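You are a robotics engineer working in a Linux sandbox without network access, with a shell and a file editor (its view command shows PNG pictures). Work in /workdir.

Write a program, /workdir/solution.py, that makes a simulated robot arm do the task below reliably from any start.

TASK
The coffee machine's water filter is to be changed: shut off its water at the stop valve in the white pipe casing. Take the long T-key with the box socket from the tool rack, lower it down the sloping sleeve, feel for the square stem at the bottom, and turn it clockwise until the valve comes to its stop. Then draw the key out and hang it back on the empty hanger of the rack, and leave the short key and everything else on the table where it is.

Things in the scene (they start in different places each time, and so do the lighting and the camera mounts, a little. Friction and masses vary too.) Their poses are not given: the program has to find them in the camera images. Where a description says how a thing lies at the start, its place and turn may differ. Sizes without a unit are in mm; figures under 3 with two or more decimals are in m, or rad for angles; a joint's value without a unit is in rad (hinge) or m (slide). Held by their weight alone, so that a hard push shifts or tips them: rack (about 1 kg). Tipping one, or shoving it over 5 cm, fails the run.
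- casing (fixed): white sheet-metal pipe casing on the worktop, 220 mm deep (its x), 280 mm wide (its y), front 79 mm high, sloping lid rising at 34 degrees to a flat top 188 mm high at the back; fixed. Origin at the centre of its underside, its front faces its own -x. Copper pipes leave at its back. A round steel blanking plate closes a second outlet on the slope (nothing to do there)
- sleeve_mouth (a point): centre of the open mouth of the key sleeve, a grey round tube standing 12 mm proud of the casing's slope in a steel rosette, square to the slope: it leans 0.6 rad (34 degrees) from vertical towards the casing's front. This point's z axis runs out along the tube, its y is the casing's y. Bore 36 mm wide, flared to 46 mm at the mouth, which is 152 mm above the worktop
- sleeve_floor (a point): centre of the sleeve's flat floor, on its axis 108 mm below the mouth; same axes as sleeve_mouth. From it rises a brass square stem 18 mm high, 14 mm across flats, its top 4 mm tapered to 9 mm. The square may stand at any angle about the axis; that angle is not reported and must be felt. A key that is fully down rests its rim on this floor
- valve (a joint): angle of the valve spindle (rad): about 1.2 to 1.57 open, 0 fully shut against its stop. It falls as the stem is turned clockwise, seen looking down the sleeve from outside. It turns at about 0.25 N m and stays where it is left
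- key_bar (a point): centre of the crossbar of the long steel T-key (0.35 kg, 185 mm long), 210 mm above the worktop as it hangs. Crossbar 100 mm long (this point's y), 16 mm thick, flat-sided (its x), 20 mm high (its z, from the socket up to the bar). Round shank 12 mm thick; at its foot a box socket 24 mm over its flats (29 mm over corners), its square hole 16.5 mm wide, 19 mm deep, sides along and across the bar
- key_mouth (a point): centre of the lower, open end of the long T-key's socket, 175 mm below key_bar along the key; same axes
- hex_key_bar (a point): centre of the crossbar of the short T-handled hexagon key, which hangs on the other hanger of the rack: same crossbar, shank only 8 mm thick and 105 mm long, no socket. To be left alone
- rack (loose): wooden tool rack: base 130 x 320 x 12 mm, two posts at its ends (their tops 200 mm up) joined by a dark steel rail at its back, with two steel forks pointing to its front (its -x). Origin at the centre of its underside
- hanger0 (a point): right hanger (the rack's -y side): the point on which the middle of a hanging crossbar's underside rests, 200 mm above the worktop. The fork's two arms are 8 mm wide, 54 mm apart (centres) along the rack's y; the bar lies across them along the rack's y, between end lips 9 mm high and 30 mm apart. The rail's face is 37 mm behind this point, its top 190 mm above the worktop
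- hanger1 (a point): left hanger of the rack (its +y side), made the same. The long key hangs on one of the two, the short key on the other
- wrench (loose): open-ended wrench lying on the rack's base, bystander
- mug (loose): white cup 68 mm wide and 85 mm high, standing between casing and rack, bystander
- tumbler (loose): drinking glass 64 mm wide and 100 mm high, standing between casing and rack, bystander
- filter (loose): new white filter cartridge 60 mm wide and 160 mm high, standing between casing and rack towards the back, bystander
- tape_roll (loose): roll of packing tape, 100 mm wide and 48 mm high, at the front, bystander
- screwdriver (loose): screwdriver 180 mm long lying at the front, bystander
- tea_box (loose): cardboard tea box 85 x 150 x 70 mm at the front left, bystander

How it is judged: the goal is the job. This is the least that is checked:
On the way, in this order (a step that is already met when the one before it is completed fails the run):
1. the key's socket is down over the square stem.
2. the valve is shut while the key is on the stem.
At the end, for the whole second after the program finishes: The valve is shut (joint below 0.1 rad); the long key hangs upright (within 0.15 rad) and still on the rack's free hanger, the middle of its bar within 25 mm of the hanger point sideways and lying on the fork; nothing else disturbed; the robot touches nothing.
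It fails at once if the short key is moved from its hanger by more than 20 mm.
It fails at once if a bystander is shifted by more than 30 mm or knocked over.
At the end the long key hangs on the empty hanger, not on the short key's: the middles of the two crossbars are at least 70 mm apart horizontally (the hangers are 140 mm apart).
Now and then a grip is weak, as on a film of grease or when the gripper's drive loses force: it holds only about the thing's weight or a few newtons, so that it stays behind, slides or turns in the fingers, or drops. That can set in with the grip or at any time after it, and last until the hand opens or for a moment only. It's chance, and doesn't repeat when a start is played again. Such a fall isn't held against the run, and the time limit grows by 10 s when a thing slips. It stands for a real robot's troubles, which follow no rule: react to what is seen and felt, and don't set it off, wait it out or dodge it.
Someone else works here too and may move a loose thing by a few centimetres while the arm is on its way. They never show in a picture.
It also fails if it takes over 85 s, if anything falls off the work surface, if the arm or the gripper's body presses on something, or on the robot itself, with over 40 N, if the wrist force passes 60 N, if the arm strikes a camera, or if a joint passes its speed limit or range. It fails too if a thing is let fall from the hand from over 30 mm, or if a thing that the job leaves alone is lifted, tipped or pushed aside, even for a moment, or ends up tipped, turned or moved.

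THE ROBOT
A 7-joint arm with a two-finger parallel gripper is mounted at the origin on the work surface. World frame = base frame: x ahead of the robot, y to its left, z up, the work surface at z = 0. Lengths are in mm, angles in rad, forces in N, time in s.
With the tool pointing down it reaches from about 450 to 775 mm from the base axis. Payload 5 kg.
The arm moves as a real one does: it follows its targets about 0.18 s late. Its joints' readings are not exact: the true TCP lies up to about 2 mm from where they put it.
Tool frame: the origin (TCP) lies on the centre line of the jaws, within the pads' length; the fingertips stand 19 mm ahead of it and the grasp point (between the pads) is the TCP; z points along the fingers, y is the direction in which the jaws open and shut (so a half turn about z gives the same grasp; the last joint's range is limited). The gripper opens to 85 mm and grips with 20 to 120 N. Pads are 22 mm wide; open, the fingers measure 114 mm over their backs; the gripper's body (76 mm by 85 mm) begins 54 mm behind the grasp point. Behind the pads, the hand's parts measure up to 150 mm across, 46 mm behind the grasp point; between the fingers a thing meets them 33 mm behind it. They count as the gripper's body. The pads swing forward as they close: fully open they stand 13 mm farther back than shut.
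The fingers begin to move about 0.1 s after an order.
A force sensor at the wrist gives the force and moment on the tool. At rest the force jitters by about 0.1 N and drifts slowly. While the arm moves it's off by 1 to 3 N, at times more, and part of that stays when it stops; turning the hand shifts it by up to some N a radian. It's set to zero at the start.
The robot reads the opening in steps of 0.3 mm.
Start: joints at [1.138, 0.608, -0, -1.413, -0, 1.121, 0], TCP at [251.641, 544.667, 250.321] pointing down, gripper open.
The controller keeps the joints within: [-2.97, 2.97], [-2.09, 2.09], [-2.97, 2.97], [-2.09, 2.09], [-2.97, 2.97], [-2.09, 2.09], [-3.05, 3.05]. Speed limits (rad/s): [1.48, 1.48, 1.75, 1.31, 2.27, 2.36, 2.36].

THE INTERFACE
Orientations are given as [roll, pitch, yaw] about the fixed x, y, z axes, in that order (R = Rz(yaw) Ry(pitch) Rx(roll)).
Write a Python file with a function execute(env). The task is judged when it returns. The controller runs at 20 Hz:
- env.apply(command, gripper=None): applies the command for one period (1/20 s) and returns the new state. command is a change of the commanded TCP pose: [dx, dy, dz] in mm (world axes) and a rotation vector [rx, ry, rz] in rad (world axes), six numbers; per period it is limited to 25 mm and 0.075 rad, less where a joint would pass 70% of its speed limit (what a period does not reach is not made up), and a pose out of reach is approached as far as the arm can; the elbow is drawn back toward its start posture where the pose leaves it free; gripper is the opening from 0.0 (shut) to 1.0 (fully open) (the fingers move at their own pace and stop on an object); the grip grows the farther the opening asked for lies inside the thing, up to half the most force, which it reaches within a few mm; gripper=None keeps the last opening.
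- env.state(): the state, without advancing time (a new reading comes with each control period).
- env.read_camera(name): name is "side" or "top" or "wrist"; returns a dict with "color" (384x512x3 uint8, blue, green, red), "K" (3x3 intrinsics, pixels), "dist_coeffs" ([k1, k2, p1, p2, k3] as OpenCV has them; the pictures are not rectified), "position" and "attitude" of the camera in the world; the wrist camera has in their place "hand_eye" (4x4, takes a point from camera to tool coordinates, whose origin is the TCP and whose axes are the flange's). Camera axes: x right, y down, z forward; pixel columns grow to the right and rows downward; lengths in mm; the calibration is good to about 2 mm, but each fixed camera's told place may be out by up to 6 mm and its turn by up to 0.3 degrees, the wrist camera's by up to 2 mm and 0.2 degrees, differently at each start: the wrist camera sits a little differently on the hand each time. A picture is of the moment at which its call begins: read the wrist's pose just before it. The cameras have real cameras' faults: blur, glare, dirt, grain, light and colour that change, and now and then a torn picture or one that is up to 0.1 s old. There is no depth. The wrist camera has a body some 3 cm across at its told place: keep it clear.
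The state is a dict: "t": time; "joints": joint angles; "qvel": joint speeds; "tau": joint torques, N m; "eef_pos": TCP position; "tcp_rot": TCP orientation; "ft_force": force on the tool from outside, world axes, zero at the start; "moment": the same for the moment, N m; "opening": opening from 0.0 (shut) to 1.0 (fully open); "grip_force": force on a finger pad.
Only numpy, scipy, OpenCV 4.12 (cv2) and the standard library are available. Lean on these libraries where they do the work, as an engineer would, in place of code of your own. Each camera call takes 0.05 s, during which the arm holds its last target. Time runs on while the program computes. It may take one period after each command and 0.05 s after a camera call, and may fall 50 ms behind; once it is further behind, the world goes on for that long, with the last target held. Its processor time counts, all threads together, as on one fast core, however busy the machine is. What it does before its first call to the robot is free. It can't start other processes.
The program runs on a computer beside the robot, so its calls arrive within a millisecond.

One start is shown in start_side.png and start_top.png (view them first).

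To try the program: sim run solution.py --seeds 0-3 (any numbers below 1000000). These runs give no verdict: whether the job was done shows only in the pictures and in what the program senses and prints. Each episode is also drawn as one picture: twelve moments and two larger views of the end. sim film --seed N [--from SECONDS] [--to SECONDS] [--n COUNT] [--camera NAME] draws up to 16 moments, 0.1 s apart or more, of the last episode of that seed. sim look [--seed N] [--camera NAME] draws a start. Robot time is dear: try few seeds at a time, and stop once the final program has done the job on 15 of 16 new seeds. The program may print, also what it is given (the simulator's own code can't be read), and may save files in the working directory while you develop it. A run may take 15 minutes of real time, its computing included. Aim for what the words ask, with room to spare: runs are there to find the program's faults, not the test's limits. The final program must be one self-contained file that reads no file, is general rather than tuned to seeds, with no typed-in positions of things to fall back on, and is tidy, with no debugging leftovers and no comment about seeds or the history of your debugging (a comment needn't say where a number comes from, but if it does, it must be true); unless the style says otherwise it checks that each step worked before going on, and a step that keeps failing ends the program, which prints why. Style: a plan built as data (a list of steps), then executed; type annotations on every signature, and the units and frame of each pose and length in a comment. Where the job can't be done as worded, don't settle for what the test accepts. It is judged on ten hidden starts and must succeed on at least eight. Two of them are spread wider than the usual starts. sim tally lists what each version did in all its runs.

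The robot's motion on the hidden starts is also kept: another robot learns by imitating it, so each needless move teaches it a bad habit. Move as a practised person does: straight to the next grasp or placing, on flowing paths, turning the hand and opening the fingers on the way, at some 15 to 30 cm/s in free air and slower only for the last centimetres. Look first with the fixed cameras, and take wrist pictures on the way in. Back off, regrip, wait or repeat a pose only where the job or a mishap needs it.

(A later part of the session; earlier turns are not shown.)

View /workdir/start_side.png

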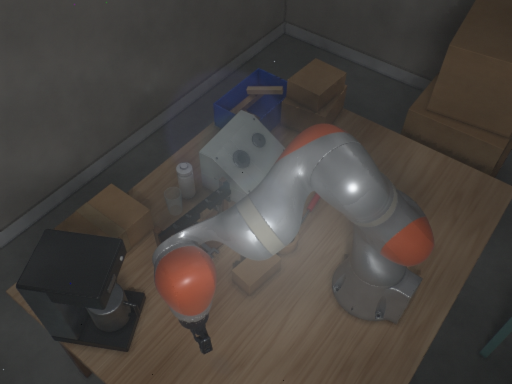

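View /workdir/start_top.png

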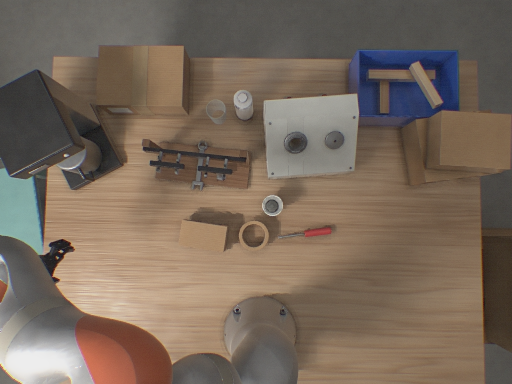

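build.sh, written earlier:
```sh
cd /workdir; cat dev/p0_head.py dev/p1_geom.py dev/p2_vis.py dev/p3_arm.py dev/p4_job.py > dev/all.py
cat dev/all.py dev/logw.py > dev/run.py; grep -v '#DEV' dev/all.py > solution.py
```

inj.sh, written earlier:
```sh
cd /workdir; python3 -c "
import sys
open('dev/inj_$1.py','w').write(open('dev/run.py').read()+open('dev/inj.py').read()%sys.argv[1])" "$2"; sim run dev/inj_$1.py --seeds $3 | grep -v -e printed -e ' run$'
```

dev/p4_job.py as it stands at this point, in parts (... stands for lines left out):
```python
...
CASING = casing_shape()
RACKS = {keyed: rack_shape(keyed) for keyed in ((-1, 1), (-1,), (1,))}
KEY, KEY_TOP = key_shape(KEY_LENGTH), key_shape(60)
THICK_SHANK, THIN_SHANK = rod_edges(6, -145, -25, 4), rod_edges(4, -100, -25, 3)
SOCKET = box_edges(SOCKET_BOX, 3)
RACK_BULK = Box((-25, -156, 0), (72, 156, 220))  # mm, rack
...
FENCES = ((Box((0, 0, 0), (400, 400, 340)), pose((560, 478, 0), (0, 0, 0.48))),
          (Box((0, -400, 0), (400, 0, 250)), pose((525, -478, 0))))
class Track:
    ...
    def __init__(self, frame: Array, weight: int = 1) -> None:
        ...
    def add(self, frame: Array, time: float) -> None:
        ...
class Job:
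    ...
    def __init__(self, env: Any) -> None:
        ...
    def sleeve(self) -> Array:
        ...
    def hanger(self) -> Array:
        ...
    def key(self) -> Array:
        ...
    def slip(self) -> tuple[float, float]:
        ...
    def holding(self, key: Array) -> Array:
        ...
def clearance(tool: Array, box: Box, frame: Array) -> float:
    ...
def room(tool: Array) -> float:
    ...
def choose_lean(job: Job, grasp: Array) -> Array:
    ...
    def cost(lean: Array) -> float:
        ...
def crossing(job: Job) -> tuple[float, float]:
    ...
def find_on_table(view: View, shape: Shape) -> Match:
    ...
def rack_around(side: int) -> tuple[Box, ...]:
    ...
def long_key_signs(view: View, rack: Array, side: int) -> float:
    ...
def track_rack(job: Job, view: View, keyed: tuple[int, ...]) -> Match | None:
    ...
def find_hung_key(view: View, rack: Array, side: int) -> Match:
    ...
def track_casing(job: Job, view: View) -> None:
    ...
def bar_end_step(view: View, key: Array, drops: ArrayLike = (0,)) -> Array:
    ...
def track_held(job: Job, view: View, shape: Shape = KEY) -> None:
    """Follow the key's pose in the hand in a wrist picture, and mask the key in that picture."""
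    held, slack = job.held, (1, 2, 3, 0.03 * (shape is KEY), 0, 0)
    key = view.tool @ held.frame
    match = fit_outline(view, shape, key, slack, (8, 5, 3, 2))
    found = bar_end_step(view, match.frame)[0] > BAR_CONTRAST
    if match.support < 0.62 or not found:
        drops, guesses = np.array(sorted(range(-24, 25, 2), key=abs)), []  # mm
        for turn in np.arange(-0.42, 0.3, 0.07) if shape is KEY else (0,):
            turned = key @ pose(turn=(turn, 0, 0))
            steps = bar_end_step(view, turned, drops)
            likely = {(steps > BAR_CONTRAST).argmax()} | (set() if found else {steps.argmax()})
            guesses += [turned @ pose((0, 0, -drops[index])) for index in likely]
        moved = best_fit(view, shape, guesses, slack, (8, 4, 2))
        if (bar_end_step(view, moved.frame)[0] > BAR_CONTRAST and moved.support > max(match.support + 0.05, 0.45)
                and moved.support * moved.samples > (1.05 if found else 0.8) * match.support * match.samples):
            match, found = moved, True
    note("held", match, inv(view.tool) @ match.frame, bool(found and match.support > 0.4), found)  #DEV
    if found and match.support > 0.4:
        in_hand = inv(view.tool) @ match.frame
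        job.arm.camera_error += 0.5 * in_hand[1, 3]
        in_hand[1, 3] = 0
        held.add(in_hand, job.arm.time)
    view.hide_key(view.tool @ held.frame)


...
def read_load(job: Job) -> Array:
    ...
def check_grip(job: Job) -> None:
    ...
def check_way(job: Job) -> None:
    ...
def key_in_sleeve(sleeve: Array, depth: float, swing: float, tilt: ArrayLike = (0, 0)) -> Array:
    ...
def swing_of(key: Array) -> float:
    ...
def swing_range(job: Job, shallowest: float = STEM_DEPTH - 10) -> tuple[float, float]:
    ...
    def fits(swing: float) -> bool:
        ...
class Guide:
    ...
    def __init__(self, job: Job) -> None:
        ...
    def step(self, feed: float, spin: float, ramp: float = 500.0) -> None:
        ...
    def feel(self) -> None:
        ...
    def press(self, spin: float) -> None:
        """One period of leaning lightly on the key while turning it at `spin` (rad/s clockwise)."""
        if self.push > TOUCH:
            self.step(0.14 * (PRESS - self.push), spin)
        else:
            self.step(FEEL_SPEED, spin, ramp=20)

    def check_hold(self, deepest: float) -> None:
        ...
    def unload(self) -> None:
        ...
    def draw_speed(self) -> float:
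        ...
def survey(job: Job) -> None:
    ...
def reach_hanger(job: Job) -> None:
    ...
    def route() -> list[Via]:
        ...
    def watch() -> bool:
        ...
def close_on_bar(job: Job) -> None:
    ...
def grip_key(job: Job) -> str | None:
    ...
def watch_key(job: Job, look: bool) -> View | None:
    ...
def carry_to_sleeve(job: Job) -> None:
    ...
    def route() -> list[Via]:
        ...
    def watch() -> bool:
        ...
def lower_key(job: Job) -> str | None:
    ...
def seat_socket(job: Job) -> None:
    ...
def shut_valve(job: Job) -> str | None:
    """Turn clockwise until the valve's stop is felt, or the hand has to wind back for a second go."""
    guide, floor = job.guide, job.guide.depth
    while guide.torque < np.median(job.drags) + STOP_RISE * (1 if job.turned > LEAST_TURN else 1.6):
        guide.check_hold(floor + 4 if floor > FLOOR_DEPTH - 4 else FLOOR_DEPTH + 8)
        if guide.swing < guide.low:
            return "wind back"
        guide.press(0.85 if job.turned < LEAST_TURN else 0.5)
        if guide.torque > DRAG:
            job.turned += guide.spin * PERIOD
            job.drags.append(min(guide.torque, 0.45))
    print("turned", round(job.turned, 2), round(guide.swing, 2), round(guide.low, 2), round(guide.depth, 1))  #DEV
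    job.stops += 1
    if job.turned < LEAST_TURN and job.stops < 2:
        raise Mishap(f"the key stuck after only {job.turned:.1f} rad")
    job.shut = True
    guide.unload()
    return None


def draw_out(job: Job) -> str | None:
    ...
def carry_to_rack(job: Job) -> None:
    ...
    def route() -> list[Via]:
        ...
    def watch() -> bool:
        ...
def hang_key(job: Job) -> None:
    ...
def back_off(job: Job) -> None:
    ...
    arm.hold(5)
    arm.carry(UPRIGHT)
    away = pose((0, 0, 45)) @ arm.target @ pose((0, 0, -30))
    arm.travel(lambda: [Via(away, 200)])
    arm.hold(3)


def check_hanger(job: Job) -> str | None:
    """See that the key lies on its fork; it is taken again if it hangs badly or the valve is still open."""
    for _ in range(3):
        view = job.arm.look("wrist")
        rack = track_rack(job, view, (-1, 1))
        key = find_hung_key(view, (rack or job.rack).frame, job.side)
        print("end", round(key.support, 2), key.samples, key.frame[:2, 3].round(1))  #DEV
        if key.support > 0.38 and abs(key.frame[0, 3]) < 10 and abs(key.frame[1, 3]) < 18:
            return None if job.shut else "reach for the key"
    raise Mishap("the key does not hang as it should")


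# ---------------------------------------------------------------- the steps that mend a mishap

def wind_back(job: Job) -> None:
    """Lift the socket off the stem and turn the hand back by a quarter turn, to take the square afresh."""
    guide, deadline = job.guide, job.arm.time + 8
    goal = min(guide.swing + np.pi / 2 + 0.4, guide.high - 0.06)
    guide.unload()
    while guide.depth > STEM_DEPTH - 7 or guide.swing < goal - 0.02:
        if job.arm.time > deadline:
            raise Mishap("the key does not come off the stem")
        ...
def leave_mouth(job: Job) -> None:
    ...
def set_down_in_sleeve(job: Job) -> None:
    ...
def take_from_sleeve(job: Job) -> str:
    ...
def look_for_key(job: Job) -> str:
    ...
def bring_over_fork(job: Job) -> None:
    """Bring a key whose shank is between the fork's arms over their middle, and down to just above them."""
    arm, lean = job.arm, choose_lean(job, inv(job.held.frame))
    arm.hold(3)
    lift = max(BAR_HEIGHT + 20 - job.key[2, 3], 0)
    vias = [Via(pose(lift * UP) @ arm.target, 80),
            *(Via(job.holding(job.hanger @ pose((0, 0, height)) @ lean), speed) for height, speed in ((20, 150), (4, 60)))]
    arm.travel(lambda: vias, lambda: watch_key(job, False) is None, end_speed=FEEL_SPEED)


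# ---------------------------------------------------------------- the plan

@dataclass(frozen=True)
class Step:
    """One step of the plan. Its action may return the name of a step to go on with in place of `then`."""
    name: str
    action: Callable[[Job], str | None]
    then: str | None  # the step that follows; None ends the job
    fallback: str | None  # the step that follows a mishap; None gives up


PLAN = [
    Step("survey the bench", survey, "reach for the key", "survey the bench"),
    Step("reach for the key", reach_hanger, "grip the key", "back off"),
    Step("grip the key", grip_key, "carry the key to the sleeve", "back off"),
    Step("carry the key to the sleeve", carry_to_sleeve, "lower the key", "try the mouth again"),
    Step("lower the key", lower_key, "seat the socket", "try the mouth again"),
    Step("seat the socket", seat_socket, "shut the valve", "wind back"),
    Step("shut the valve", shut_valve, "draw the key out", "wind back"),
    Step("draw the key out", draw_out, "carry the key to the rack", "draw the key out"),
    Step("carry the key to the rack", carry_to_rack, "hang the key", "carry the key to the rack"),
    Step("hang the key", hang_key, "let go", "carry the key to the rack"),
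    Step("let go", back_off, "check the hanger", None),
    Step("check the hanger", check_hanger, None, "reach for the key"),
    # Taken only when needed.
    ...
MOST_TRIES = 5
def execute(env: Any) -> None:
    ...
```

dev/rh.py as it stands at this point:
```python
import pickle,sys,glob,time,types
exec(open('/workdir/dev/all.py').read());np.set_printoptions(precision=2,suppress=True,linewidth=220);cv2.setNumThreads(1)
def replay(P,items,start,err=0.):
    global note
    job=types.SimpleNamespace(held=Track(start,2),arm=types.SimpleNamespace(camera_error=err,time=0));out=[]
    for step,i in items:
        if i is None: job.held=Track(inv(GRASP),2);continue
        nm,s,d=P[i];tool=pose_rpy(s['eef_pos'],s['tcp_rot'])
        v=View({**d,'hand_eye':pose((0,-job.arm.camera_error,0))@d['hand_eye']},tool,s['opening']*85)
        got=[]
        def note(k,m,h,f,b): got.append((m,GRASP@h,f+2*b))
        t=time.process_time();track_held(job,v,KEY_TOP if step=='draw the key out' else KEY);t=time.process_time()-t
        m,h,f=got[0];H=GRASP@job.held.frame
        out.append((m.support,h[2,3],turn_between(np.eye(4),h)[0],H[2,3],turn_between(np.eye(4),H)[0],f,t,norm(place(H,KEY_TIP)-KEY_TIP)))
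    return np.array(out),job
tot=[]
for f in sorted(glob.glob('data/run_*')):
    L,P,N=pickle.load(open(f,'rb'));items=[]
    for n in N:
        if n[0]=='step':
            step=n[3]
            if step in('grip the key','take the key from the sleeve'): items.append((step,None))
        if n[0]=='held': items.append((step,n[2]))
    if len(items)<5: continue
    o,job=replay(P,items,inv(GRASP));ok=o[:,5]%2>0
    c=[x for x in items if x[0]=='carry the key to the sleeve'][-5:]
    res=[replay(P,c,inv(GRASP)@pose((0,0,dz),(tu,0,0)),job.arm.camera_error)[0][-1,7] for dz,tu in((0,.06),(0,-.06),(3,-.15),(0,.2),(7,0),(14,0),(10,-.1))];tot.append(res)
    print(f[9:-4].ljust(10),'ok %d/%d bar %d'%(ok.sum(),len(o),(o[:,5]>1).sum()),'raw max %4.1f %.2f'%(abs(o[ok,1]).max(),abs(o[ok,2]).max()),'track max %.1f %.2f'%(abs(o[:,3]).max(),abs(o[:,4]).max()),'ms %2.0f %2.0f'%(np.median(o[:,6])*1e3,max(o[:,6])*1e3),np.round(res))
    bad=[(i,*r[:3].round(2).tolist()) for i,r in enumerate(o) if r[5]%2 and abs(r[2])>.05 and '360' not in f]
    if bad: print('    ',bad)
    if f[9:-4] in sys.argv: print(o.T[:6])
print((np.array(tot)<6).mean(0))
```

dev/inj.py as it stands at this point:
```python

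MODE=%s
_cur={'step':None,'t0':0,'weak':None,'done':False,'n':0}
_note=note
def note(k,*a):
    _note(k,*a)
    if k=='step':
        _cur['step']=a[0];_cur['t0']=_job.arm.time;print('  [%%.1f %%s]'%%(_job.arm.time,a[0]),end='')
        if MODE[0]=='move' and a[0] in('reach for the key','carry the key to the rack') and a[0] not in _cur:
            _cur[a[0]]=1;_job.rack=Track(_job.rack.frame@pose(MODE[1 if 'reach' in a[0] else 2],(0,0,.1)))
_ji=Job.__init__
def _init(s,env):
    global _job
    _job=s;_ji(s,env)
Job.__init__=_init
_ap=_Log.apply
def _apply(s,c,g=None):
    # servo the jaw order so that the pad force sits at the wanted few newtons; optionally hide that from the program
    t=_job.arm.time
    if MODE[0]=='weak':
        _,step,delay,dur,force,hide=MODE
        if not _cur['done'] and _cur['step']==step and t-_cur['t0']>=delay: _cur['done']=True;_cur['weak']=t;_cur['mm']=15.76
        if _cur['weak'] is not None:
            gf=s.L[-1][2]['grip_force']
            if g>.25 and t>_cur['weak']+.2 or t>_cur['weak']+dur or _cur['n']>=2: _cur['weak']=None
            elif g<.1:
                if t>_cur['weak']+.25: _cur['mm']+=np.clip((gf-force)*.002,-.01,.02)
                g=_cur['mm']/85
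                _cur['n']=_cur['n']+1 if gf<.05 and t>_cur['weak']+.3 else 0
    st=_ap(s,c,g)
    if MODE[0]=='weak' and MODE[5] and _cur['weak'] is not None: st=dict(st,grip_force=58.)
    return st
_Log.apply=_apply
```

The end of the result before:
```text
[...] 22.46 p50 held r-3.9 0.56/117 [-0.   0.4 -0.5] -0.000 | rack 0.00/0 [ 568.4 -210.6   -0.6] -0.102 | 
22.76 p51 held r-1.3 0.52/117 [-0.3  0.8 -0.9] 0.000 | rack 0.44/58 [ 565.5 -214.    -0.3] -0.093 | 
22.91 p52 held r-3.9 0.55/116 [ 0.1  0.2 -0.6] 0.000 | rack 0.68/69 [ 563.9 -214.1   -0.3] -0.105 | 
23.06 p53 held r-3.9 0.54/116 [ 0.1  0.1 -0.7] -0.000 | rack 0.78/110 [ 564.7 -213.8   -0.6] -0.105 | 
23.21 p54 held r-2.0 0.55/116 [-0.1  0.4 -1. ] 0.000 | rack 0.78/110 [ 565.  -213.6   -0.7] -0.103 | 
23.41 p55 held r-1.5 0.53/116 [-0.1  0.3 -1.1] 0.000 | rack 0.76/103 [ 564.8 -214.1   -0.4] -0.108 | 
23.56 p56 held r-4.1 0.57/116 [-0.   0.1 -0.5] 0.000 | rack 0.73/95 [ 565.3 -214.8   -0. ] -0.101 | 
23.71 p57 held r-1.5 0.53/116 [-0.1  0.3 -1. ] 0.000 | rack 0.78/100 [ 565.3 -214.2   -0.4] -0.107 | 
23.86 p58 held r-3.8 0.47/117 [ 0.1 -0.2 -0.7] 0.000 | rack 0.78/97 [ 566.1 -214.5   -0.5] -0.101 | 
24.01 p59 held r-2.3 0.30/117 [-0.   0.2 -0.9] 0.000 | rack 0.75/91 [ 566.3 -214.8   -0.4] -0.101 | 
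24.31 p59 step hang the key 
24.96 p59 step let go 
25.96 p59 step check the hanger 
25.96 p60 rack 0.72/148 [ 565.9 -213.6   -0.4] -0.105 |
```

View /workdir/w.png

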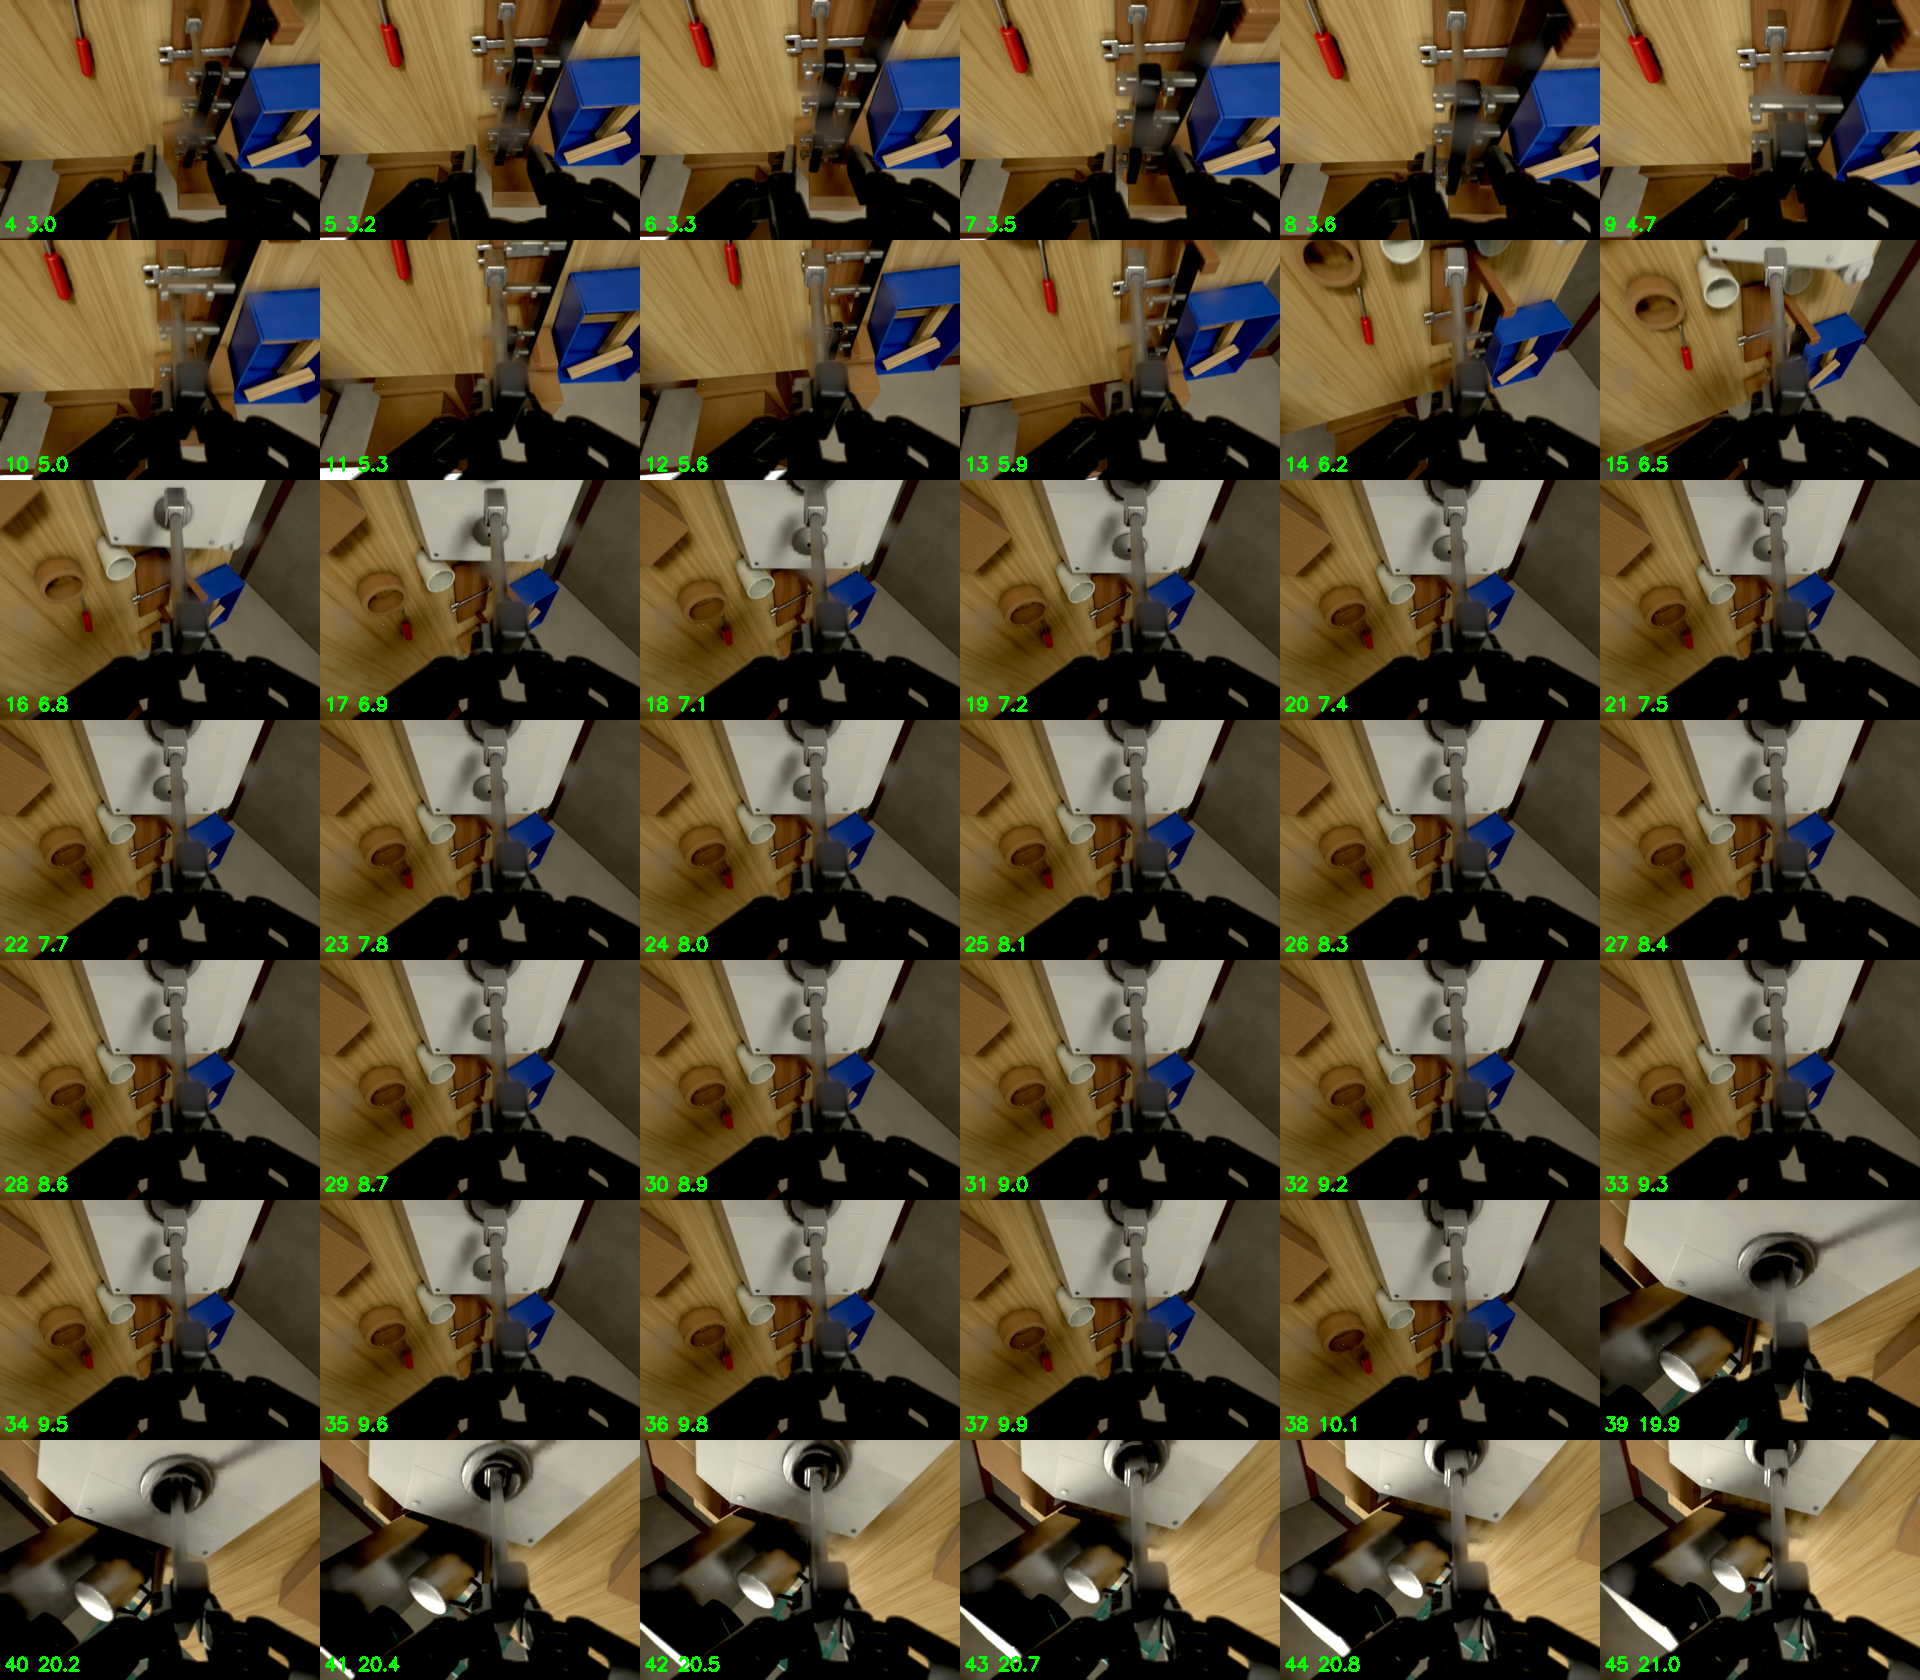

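```bash
cd /workdir && python3 - <<'E'
exec(open('dev/ed.py').read()); R=F('p4_job.py')
R.between('    found = bar_end_step','        in_hand = inv','''    bar_shows = bar_end_step(view, match.frame)[0] > BAR_CONTRAST
    if match.support < 0.62 or not bar_shows:
        drops, guesses = np.array(sorted(range(-24, 25, 2), key=abs)), []  # mm
        for turn in np.arange(-0.42, 0.3, 0.07) if shape is KEY else (0,):
            turned = key @ pose(turn=(turn, 0, 0))
            steps = bar_end_step(view, turned, drops)
            likely = {(steps > BAR_CONTRAST).argmax()} | (set() if bar_shows else {steps.argmax()})
            guesses += [turned @ pose((0, 0, -drops[index])) for index in likely]
        moved = best_fit(view, shape, guesses, slack, (8, 4, 2))
        if (bar_end_step(view, moved.frame)[0] > BAR_CONTRAST and moved.support > max(match.support + 0.05, 0.45)
                and moved.support * moved.samples > (1.05 if bar_shows else 0.8) * match.support * match.samples):
            match, bar_shows = moved, True
    note("held", match, inv(view.tool) @ match.frame, bool(match.support > (0.4 if bar_shows else 0.54)), bar_shows)  #DEV
    if match.support > (0.4 if bar_shows else 0.54):
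''')
R('''        if self.push > TOUCH:
            self.step(0.14 * (PRESS - self.push), spin)
''','''        if self.push > TOUCH:
            excess = max(self.push - PRESS - 5, 0)  # N
            self.step(0.14 * (PRESS - self.push - excess), spin / (1 + excess / 5))
''')
R('''    guide, floor = job.guide, job.guide.depth
''','''    guide, floor, idle = job.guide, job.guide.depth, 0
''')
R('''        if guide.swing < guide.low:
            return "wind back"
        guide.press(0.85 if job.turned < LEAST_TURN else 0.5)
''','''        idle += guide.swing < guide.low  # periods given to the arm to catch up at the end of its swing
        if idle > 5:
            return "wind back"
        guide.press(0.0 if idle else 0.85 if job.turned < LEAST_TURN else 0.5)
''')
E
sh dev/build.sh; python3 dev/rh.py | cut -c1-130; python3 - <<'E'
import pickle,glob,os
exec(open('/workdir/dev/all.py').read());np.set_printoptions(precision=2,suppress=True,linewidth=220)
for f in sorted(glob.glob('data/run_*')):
    L,P,N=pickle.load(open(f,'rb'));g=[n for n in N if n[0]=='g']
    if not g: continue
    q=np.array([s['joints'] for _,_,s in L]);i=np.abs(q[:,5]).argmin()
    print(f[9:-4].ljust(10),'q at min q6',q[i],'max|q|',np.abs(q).max(0),'min swing %.2f'%min(n[4] for n in g),'push %.0f'%max(n[9] for n in g))
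E
```

```text
-10_13027  ok 26/26 bar 25 raw max  1.7 0.01 track max 1.5 0.01 ms  4 35 [ 2.  4.  6.  1.  7. 17. 17.]
-25_12790  ok 32/32 bar 27 raw max  0.6 0.01 track max 0.5 0.01 ms  3 33 [ 7. 16. 16. 16.  9. 17. 17.]
-2_12801   ok 37/38 bar 32 raw max  1.7 0.01 track max 1.5 0.01 ms  3 34 [0. 1. 1. 0. 1. 1. 1.]
-64_13017  ok 32/32 bar 32 raw max  2.5 0.01 track max 2.4 0.01 ms  3 20 [1. 1. 1. 1. 1. 1. 1.]
11_13070   ok 27/27 bar 27 raw max  1.2 0.01 track max 1.2 0.01 ms  3 20 [ 1.  1.  1.  1.  1. 17. 10.]
135_13062  ok 25/25 bar 25 raw max  2.1 0.01 track max 1.7 0.01 ms  3 21 [1. 1. 1. 1. 8. 1. 1.]
156_13042  ok 28/28 bar 28 raw max  2.4 0.01 track max 1.8 0.01 ms 19 22 [1. 1. 0. 1. 7. 1. 0.]
159_12970  ok 29/29 bar 29 raw max  1.9 0.01 track max 1.7 0.01 ms  3 20 [1. 1. 1. 1. 1. 1. 1.]
165_13057  ok 30/30 bar 30 raw max  1.4 0.01 track max 1.3 0.01 ms  3 20 [1. 1. 1. 1. 1. 1. 1.]
203_13048  ok 26/30 bar 25 raw max  8.6 0.06 track max 3.7 0.03 ms 19 34 [ 4.  4.  4.  4.  4. 17. 21.]
     [(0, 0.52, -8.64, -0.06)]
230_12927  ok 27/27 bar 26 raw max  1.8 0.01 track max 1.6 0.01 ms  3 29 [1. 1. 0. 1. 4. 1. 1.]
248_12954  ok 23/23 bar 23 raw max  2.2 0.02 track max 2.0 0.02 ms  3 21 [4. 4. 4. 4. 4. 4. 4.]
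281_12897  ok 22/22 bar 22 raw max  3.0 0.01 track max 2.9 0.01 ms  3 22 [3. 3. 3. 3. 3. 3. 3.]
283_13045  ok 47/51 bar 18 raw max  3.0 0.02 track max 3.0 0.01 ms 29 35 [16.  2. 12. 16.  3. 17. 16.]
289_13086  ok 37/40 bar 37 raw max 10.9 0.11 track max 6.9 0.01 ms  5 30 [ 2.  2.  2.  2.  2. 16. 16.]
     [(37, 0.49, 10.91, -0.11)]
323_13062  ok 33/33 bar 33 raw max  1.7 0.01 track max 1.6 0.01 ms  3 21 [1. 1. 1. 1. 1. 1. 8.]
325_12894  ok 34/34 bar 33 raw max  3.1 0.05 track max 2.8 0.04 ms  3 34 [ 7.  1.  1.  1.  1. 14.  1.]
332_13057  ok 28/28 bar 28 raw max  1.7 0.01 track max 1.6 0.01 ms  3 22 [2. 2. 1. 2. 6. 2. 2.]
333_13048  ok 30/32 bar 30 raw max  0.7 0.02 track max 0.5 0.01 ms 11 36 [1. 1. 1. 1. 7. 1. 1.]
360_12923  ok 31/33 bar 32 raw max  3.4 0.01 track max 3.4 0.01 ms 19 29 [ 3.  3.  3.  3.  7. 14. 21.]
41_12768   ok 28/28 bar 28 raw max  4.8 0.14 track max 1.4 0.01 ms 10 20 [1. 1. 1. 1. 1. 1. 1.]
     [(27, 0.58, 4.78, -0.14)]
66_13098   ok 25/25 bar 25 raw max  4.0 0.01 track max 3.7 0.01 ms  3 20 [1. 1. 1. 1. 1. 1. 1.]
82_13101   ok 28/28 bar 28 raw max  2.2 0.01 track max 2.1 0.01 ms  2 19 [ 1.  1.  1.  1.  1. 15. 10.]
86_12985   ok 26/26 bar 26 raw max  2.4 0.01 track max 2.2 0.01 ms  2 20 [ 1.  1.  1.  1.  5.  1. 19.]
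95_13075   ok 27/27 bar 26 raw max  2.3 0.01 track max 2.2 0.00 ms  3 28 [1. 1. 0. 1. 6. 1. 1.]
[0.88 0.96 0.92 0.92 0.72 0.64 0.6 ]
-10_13027  q at min q6 [ 0.23  0.27  0.18 -1.89  0.72  0.55  0.97] max|q| [1.14 1.04 0.36 1.95 0.82 1.69 1.21] min swing -1.14 push 18
-25_12790  q at min q6 [ 0.3   0.45 -0.48 -2.02 -0.85  0.52 -0.39] max|q| [1.14 0.86 0.52 2.03 0.85 1.72 1.44] min swing -1.60 push 27
-2_12801   q at min q6 [-0.38  0.59  0.61 -1.91  0.66  0.36  1.62] max|q| [1.18 0.68 0.61 2.08 1.28 1.67 1.97] min swing -1.80 push 24
-64_13017  q at min q6 [-0.01  0.68 -0.48 -1.7  -0.64  0.52 -1.58] max|q| [1.14 0.9  0.48 2.   0.84 1.6  1.9 ] min swing 0.17 push 10
11_13070   q at min q6 [ 0.33  0.54 -0.55 -1.99 -0.84  0.49 -0.36] max|q| [1.14 0.69 0.57 2.02 0.84 1.49 1.09] min swing -1.01 push 25
135_13062  q at min q6 [ 1.2   0.7  -0.33 -1.75 -0.83  1.01 -0.1 ] max|q| [1.2  0.86 0.36 1.92 0.94 1.47 1.22] min swing -0.13 push 24
156_13042  q at min q6 [ 0.24  0.67 -0.38 -1.68 -0.66  0.79 -1.3 ] max|q| [1.14 0.99 0.38 1.92 0.83 1.92 1.53] min swing -1.05 push 17
159_12970  q at min q6 [ 0.03  0.69 -0.44 -1.66 -0.63  0.65 -1.48] max|q| [1.14 0.84 0.44 1.94 0.9  1.53 1.73] min swing -0.26 push 26
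165_13057  q at min q6 [ 0.2   0.46  0.05 -1.89  0.67  0.5   0.83] max|q| [1.14 0.94 0.48 1.99 0.79 1.82 1.85] min swing -0.90 push 17
203_13048  q at min q6 [-0.25  0.6   0.47 -1.82  0.68  0.55  1.49] max|q| [1.14 0.65 0.47 2.06 1.15 1.69 1.84] min swing -1.45 push 27
230_12927  q at min q6 [ 0.22  0.62 -0.4  -1.78 -0.7   0.73 -1.28] max|q| [1.14 0.95 0.4  1.89 0.77 1.94 1.53] min swing -0.61 push 20
248_12954  q at min q6 [ 0.37  0.52 -0.51 -2.04 -0.98  0.68 -0.13] max|q| [1.14 0.74 0.53 2.05 1.11 1.73 1.35] min swing -1.69 push 20
281_12897  q at min q6 [ 0.36  0.57 -0.52 -1.97 -1.22  0.49 -0.18] max|q| [1.14 0.81 0.52 2.02 1.22 1.76 1.46] min swing -1.28 push 28
283_13045  q at min q6 [-0.02  0.55  0.28 -1.89  1.08  0.5   0.33] max|q| [1.14 0.86 0.36 2.04 1.08 1.59 1.27] min swing -1.30 push 22
289_13086  q at min q6 [ 0.38  0.52 -0.63 -2.   -0.8   0.4  -0.51] max|q| [1.14 0.94 0.63 2.02 0.83 1.75 1.54] min swing -1.64 push 21
323_13062  q at min q6 [-0.21  0.68  0.67 -1.9   1.22  0.14  0.32] max|q| [1.14 0.97 0.67 1.9  1.22 1.7  1.43] min swing -1.46 push 36
325_12894  q at min q6 [ 0.43  0.65 -0.49 -1.93 -1.18  0.59 -0.12] max|q| [1.14 0.92 0.49 2.02 1.18 1.99 0.62] min swing 0.02 push 9
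332_13057  q at min q6 [ 0.11  0.58 -0.49 -1.88 -0.72  0.63 -1.31] max|q| [1.14 0.84 0.49 2.03 0.85 1.57 1.59] min swing -0.18 push 21
333_13048  q at min q6 [-0.18  0.53  0.51 -1.98  0.91  0.32  1.47] max|q| [1.14 0.65 0.51 2.07 1.36 1.69 2.04] min swing -0.75 push 23
360_12923  q at min q6 [-0.05  0.56  0.39 -1.94  1.25  0.39  0.24] max|q| [1.14 0.88 0.4  2.08 1.25 1.6  1.19] min swing -1.38 push 16
41_12768   q at min q6 [ 0.33  0.54 -0.42 -1.92 -0.78  0.69 -1.2 ] max|q| [1.14 0.91 0.42 1.96 0.81 1.91 1.48] min swing -0.57 push 20
66_13098   q at min q6 [ 0.45  0.69 -0.62 -1.89 -1.03  0.48 -0.26] max|q| [1.14 0.97 0.67 2.05 1.03 1.7  1.4 ] min swing -0.63 push 22
82_13101   q at min q6 [ 0.13  0.6   0.49 -1.85  0.72  0.59  1.38] max|q| [1.14 0.99 0.61 2.   0.81 1.98 1.72] min swing -0.84 push 25
86_12985   q at min q6 [ 0.43  0.19  0.   -1.86  0.54  0.79  1.  ] max|q| [1.14 0.98 0.34 1.89 0.76 1.7  1.18] min swing -0.74 push 20
95_13075   q at min q6 [ 0.48  0.63 -0.5  -1.89 -1.01  0.66 -0.21] max|q| [1.14 0.76 0.53 2.04 1.01 1.59 1.21] min swing -1.48 push 23
```

```bash
cd /workdir && python3 - <<'E'
exec(open('dev/ed.py').read()); R=F('p4_job.py')
R.between('def check_hanger','# ---------------------------------------------------------------- the steps that mend','''def check_hanger(job: Job) -> str | None:
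    """See that the key lies on its fork; it is taken again if it hangs badly or the valve is still open."""
    glimpsed = False
    for _ in range(3):
        view = job.arm.look("wrist")
        rack = track_rack(job, view, (-1, 1))
        key = find_hung_key(view, (rack or job.rack).frame, job.side)
        print("end", round(key.support, 2), key.samples, key.frame[:2, 3].round(1))  #DEV
        if key.support > 0.36 and abs(key.frame[0, 3]) < 10 and abs(key.frame[1, 3]) < 18:
            return None if job.shut else "reach for the key"
        glimpsed = glimpsed or key.support > 0.28
    if glimpsed:
        raise Mishap("the key does not hang as it should", "reach for the key")
    raise Mishap("the key does not show on its hanger")


''')
R('check_hanger, None, "reach for the key")','check_hanger, None, None)')
R=F('inj.py');R("_cur['mm']=15.76","_cur['mm']=MODE[6]");R("force,hide=MODE","force,hide,_=MODE")
R("    if k=='step':\n","    if k=='step':\n        if MODE[0]=='miss' and a[0]=='carry the key to the sleeve':\n            globals()['_tc']=track_casing;globals()['track_casing']=lambda j,v:setattr(j.casing,'seen',j.arm.time);_job.casing=Track(_job.casing.frame@pose(MODE[1]))\n        if MODE[0]=='miss' and a[0]=='try the mouth again': globals()['track_casing']=_tc\n")
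E
sh dev/build.sh
(sh dev/inj.sh a "('weak','grip the key',0,99,1.5,True,15.9)" 28 > o_a.txt &
sh dev/inj.sh b "('weak','carry the key to the sleeve',0.1,99,8,False,15.76)" 30 > o_b.txt &
sh dev/inj.sh c "('weak','seat the socket',0.3,99,2,True,15.9)" 31 > o_c.txt &
sh dev/inj.sh d "('miss',(0,17,0))" 29 > o_d.txt & wait); tail -n 30 o_?.txt
```

```text
==> o_a.txt <==
seed 28: ran (26.39 s, 0.19 s of it while the program computed)
  peaks (forces smoothed over 0.04 s; joint_speed as a share of its limit): {'wrist_N': 16.11, 'joint_speed': 0.36}
      [0.0 survey the bench]  [0.0 reach for the key]  [3.1 grip the key]  [3.5 carry the key to the sleeve]4.3 s, carry the key to the sleeve: the key slipped out of the fingers. Next: look for the key.
      [4.3 look for the key]  [5.3 check the hanger]end 0.76 135 [ 0.1 -1.1]
      [5.3 reach for the key]  [6.1 grip the key]  [6.5 carry the key to the sleeve]  [9.5 lower the key]  [11.2 seat the socket]  [16.6 shut the valve]turned 1.54 -1.48 -1.8 107.6
      [19.1 draw the key out]  [20.7 carry the key to the rack]  [23.4 hang the key]rest 210.7516873475678
      [23.9 let go]  [24.9 check the hanger]end 0.67 156 [-0.4  2.5]
    The valve is shut and the key hangs on its hanger.
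    LOG 95_13075
seed 28 drawn, picture: /workdir/pics/film_78_28.png

==> o_b.txt <==
seed 30: ran (28.4 s, 0.2 s of it while the program computed)
  peaks (forces smoothed over 0.04 s; joint_speed as a share of its limit): {'wrist_N': 12.07, 'joint_speed': 0.52}
      [0.0 survey the bench]  [0.0 reach for the key]  [3.1 grip the key]  [3.5 carry the key to the sleeve]4.0 s, carry the key to the sleeve: the key is not held fast. Next: bring the key over its fork.
      [4.0 bring the key over its fork]  [4.8 hang the key]rest 209.13482332205822
      [5.5 let go]  [6.5 check the hanger]end 0.84 133 [ 0.1 -0.7]
      [6.5 reach for the key]  [7.3 grip the key]  [7.7 carry the key to the sleeve]  [11.1 lower the key]  [13.0 seat the socket]  [18.4 shut the valve]turned 1.29 -1.34 -1.8 109.1
      [20.4 draw the key out]  [21.9 carry the key to the rack]  [25.3 hang the key]rest 210.81581371206536
      [25.9 let go]  [26.9 check the hanger]end 0.66 157 [-0.4  1.1]
    The valve is shut and the key hangs on its hanger.
    LOG -25_12790
seed 30 drawn, picture: /workdir/pics/film_80_30.png

==> o_c.txt <==
seed 31: ran (40.3 s, 0.2 s of it while the program computed)
  peaks (forces smoothed over 0.04 s; joint_speed as a share of its limit): {'wrist_N': 18.37, 'joint_speed': 0.52}
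      [0.0 survey the bench]  [0.0 reach for the key]  [3.9 grip the key]  [4.3 carry the key to the sleeve]  [7.4 lower the key]  [9.2 seat the socket]  [15.9 shut the valve]turned 1.32 -1.33 -1.51 113.0
      [18.1 draw the key out]19.3 s, draw the key out: the key slipped out of the fingers. Next: look for the key.
      [19.3 look for the key]  [19.5 take the key from the sleeve]in sleeve 0.8556766510009766 92 [-26.25137349   2.4629706   64.68158163] -0.9212126034216087 -1.20530478737984
      [22.4 seat the socket]  [23.4 shut the valve]turned 1.42 -1.32 -1.51 110.1
      [24.0 draw the key out]25.1 s, draw the key out: the key slides in the fingers. Next: set the key down in the sleeve.
      [25.1 set the key down in the sleeve]  [27.5 take the key from the sleeve]in sleeve 0.5815132260322571 96 [-23.5999292    2.58969154  66.08860649] -0.791370049437402 -1.2330058771773775
      [30.4 seat the socket]  [31.6 shut the valve]turned 1.49 -1.32 -1.51 108.7
      [32.2 draw the key out]  [33.8 carry the key to the rack]  [37.3 hang the key]rest 210.74365583185866
      [37.9 let go]  [38.9 check the hanger]end 0.43 133 [-0.8  0.8]
    The valve is shut and the key hangs on its hanger.
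    LOG 283_13045
seed 31 drawn, picture: /workdir/pics/film_79_31.png

==> o_d.txt <==
seed 29: ran (31.69 s, 0.19 s of it while the program computed)
  peaks (forces smoothed over 0.04 s; joint_speed as a share of its limit): {'wrist_N': 55.38, 'joint_speed': 0.53}
      [0.0 survey the bench]  [0.0 reach for the key]  [4.7 grip the key]  [5.1 carry the key to the sleeve]  [10.0 lower the key]11.6 s, lower the key: the key does not go down the sleeve. Next: try the mouth again.
      [11.6 try the mouth again]  [13.0 lower the key]  [14.8 seat the socket]  [20.7 shut the valve]turned 1.44 -1.79 -1.8 108.9
      [23.1 draw the key out]  [24.7 carry the key to the rack]  [28.3 hang the key]rest 209.69995940206974
      [29.2 let go]  [30.2 check the hanger]end 0.84 135 [-0.2 -3.2]
    The valve is shut and the key hangs on its hanger.
    LOG -2_12801
seed 29 drawn, picture: /workdir/pics/film_77_29.png
```

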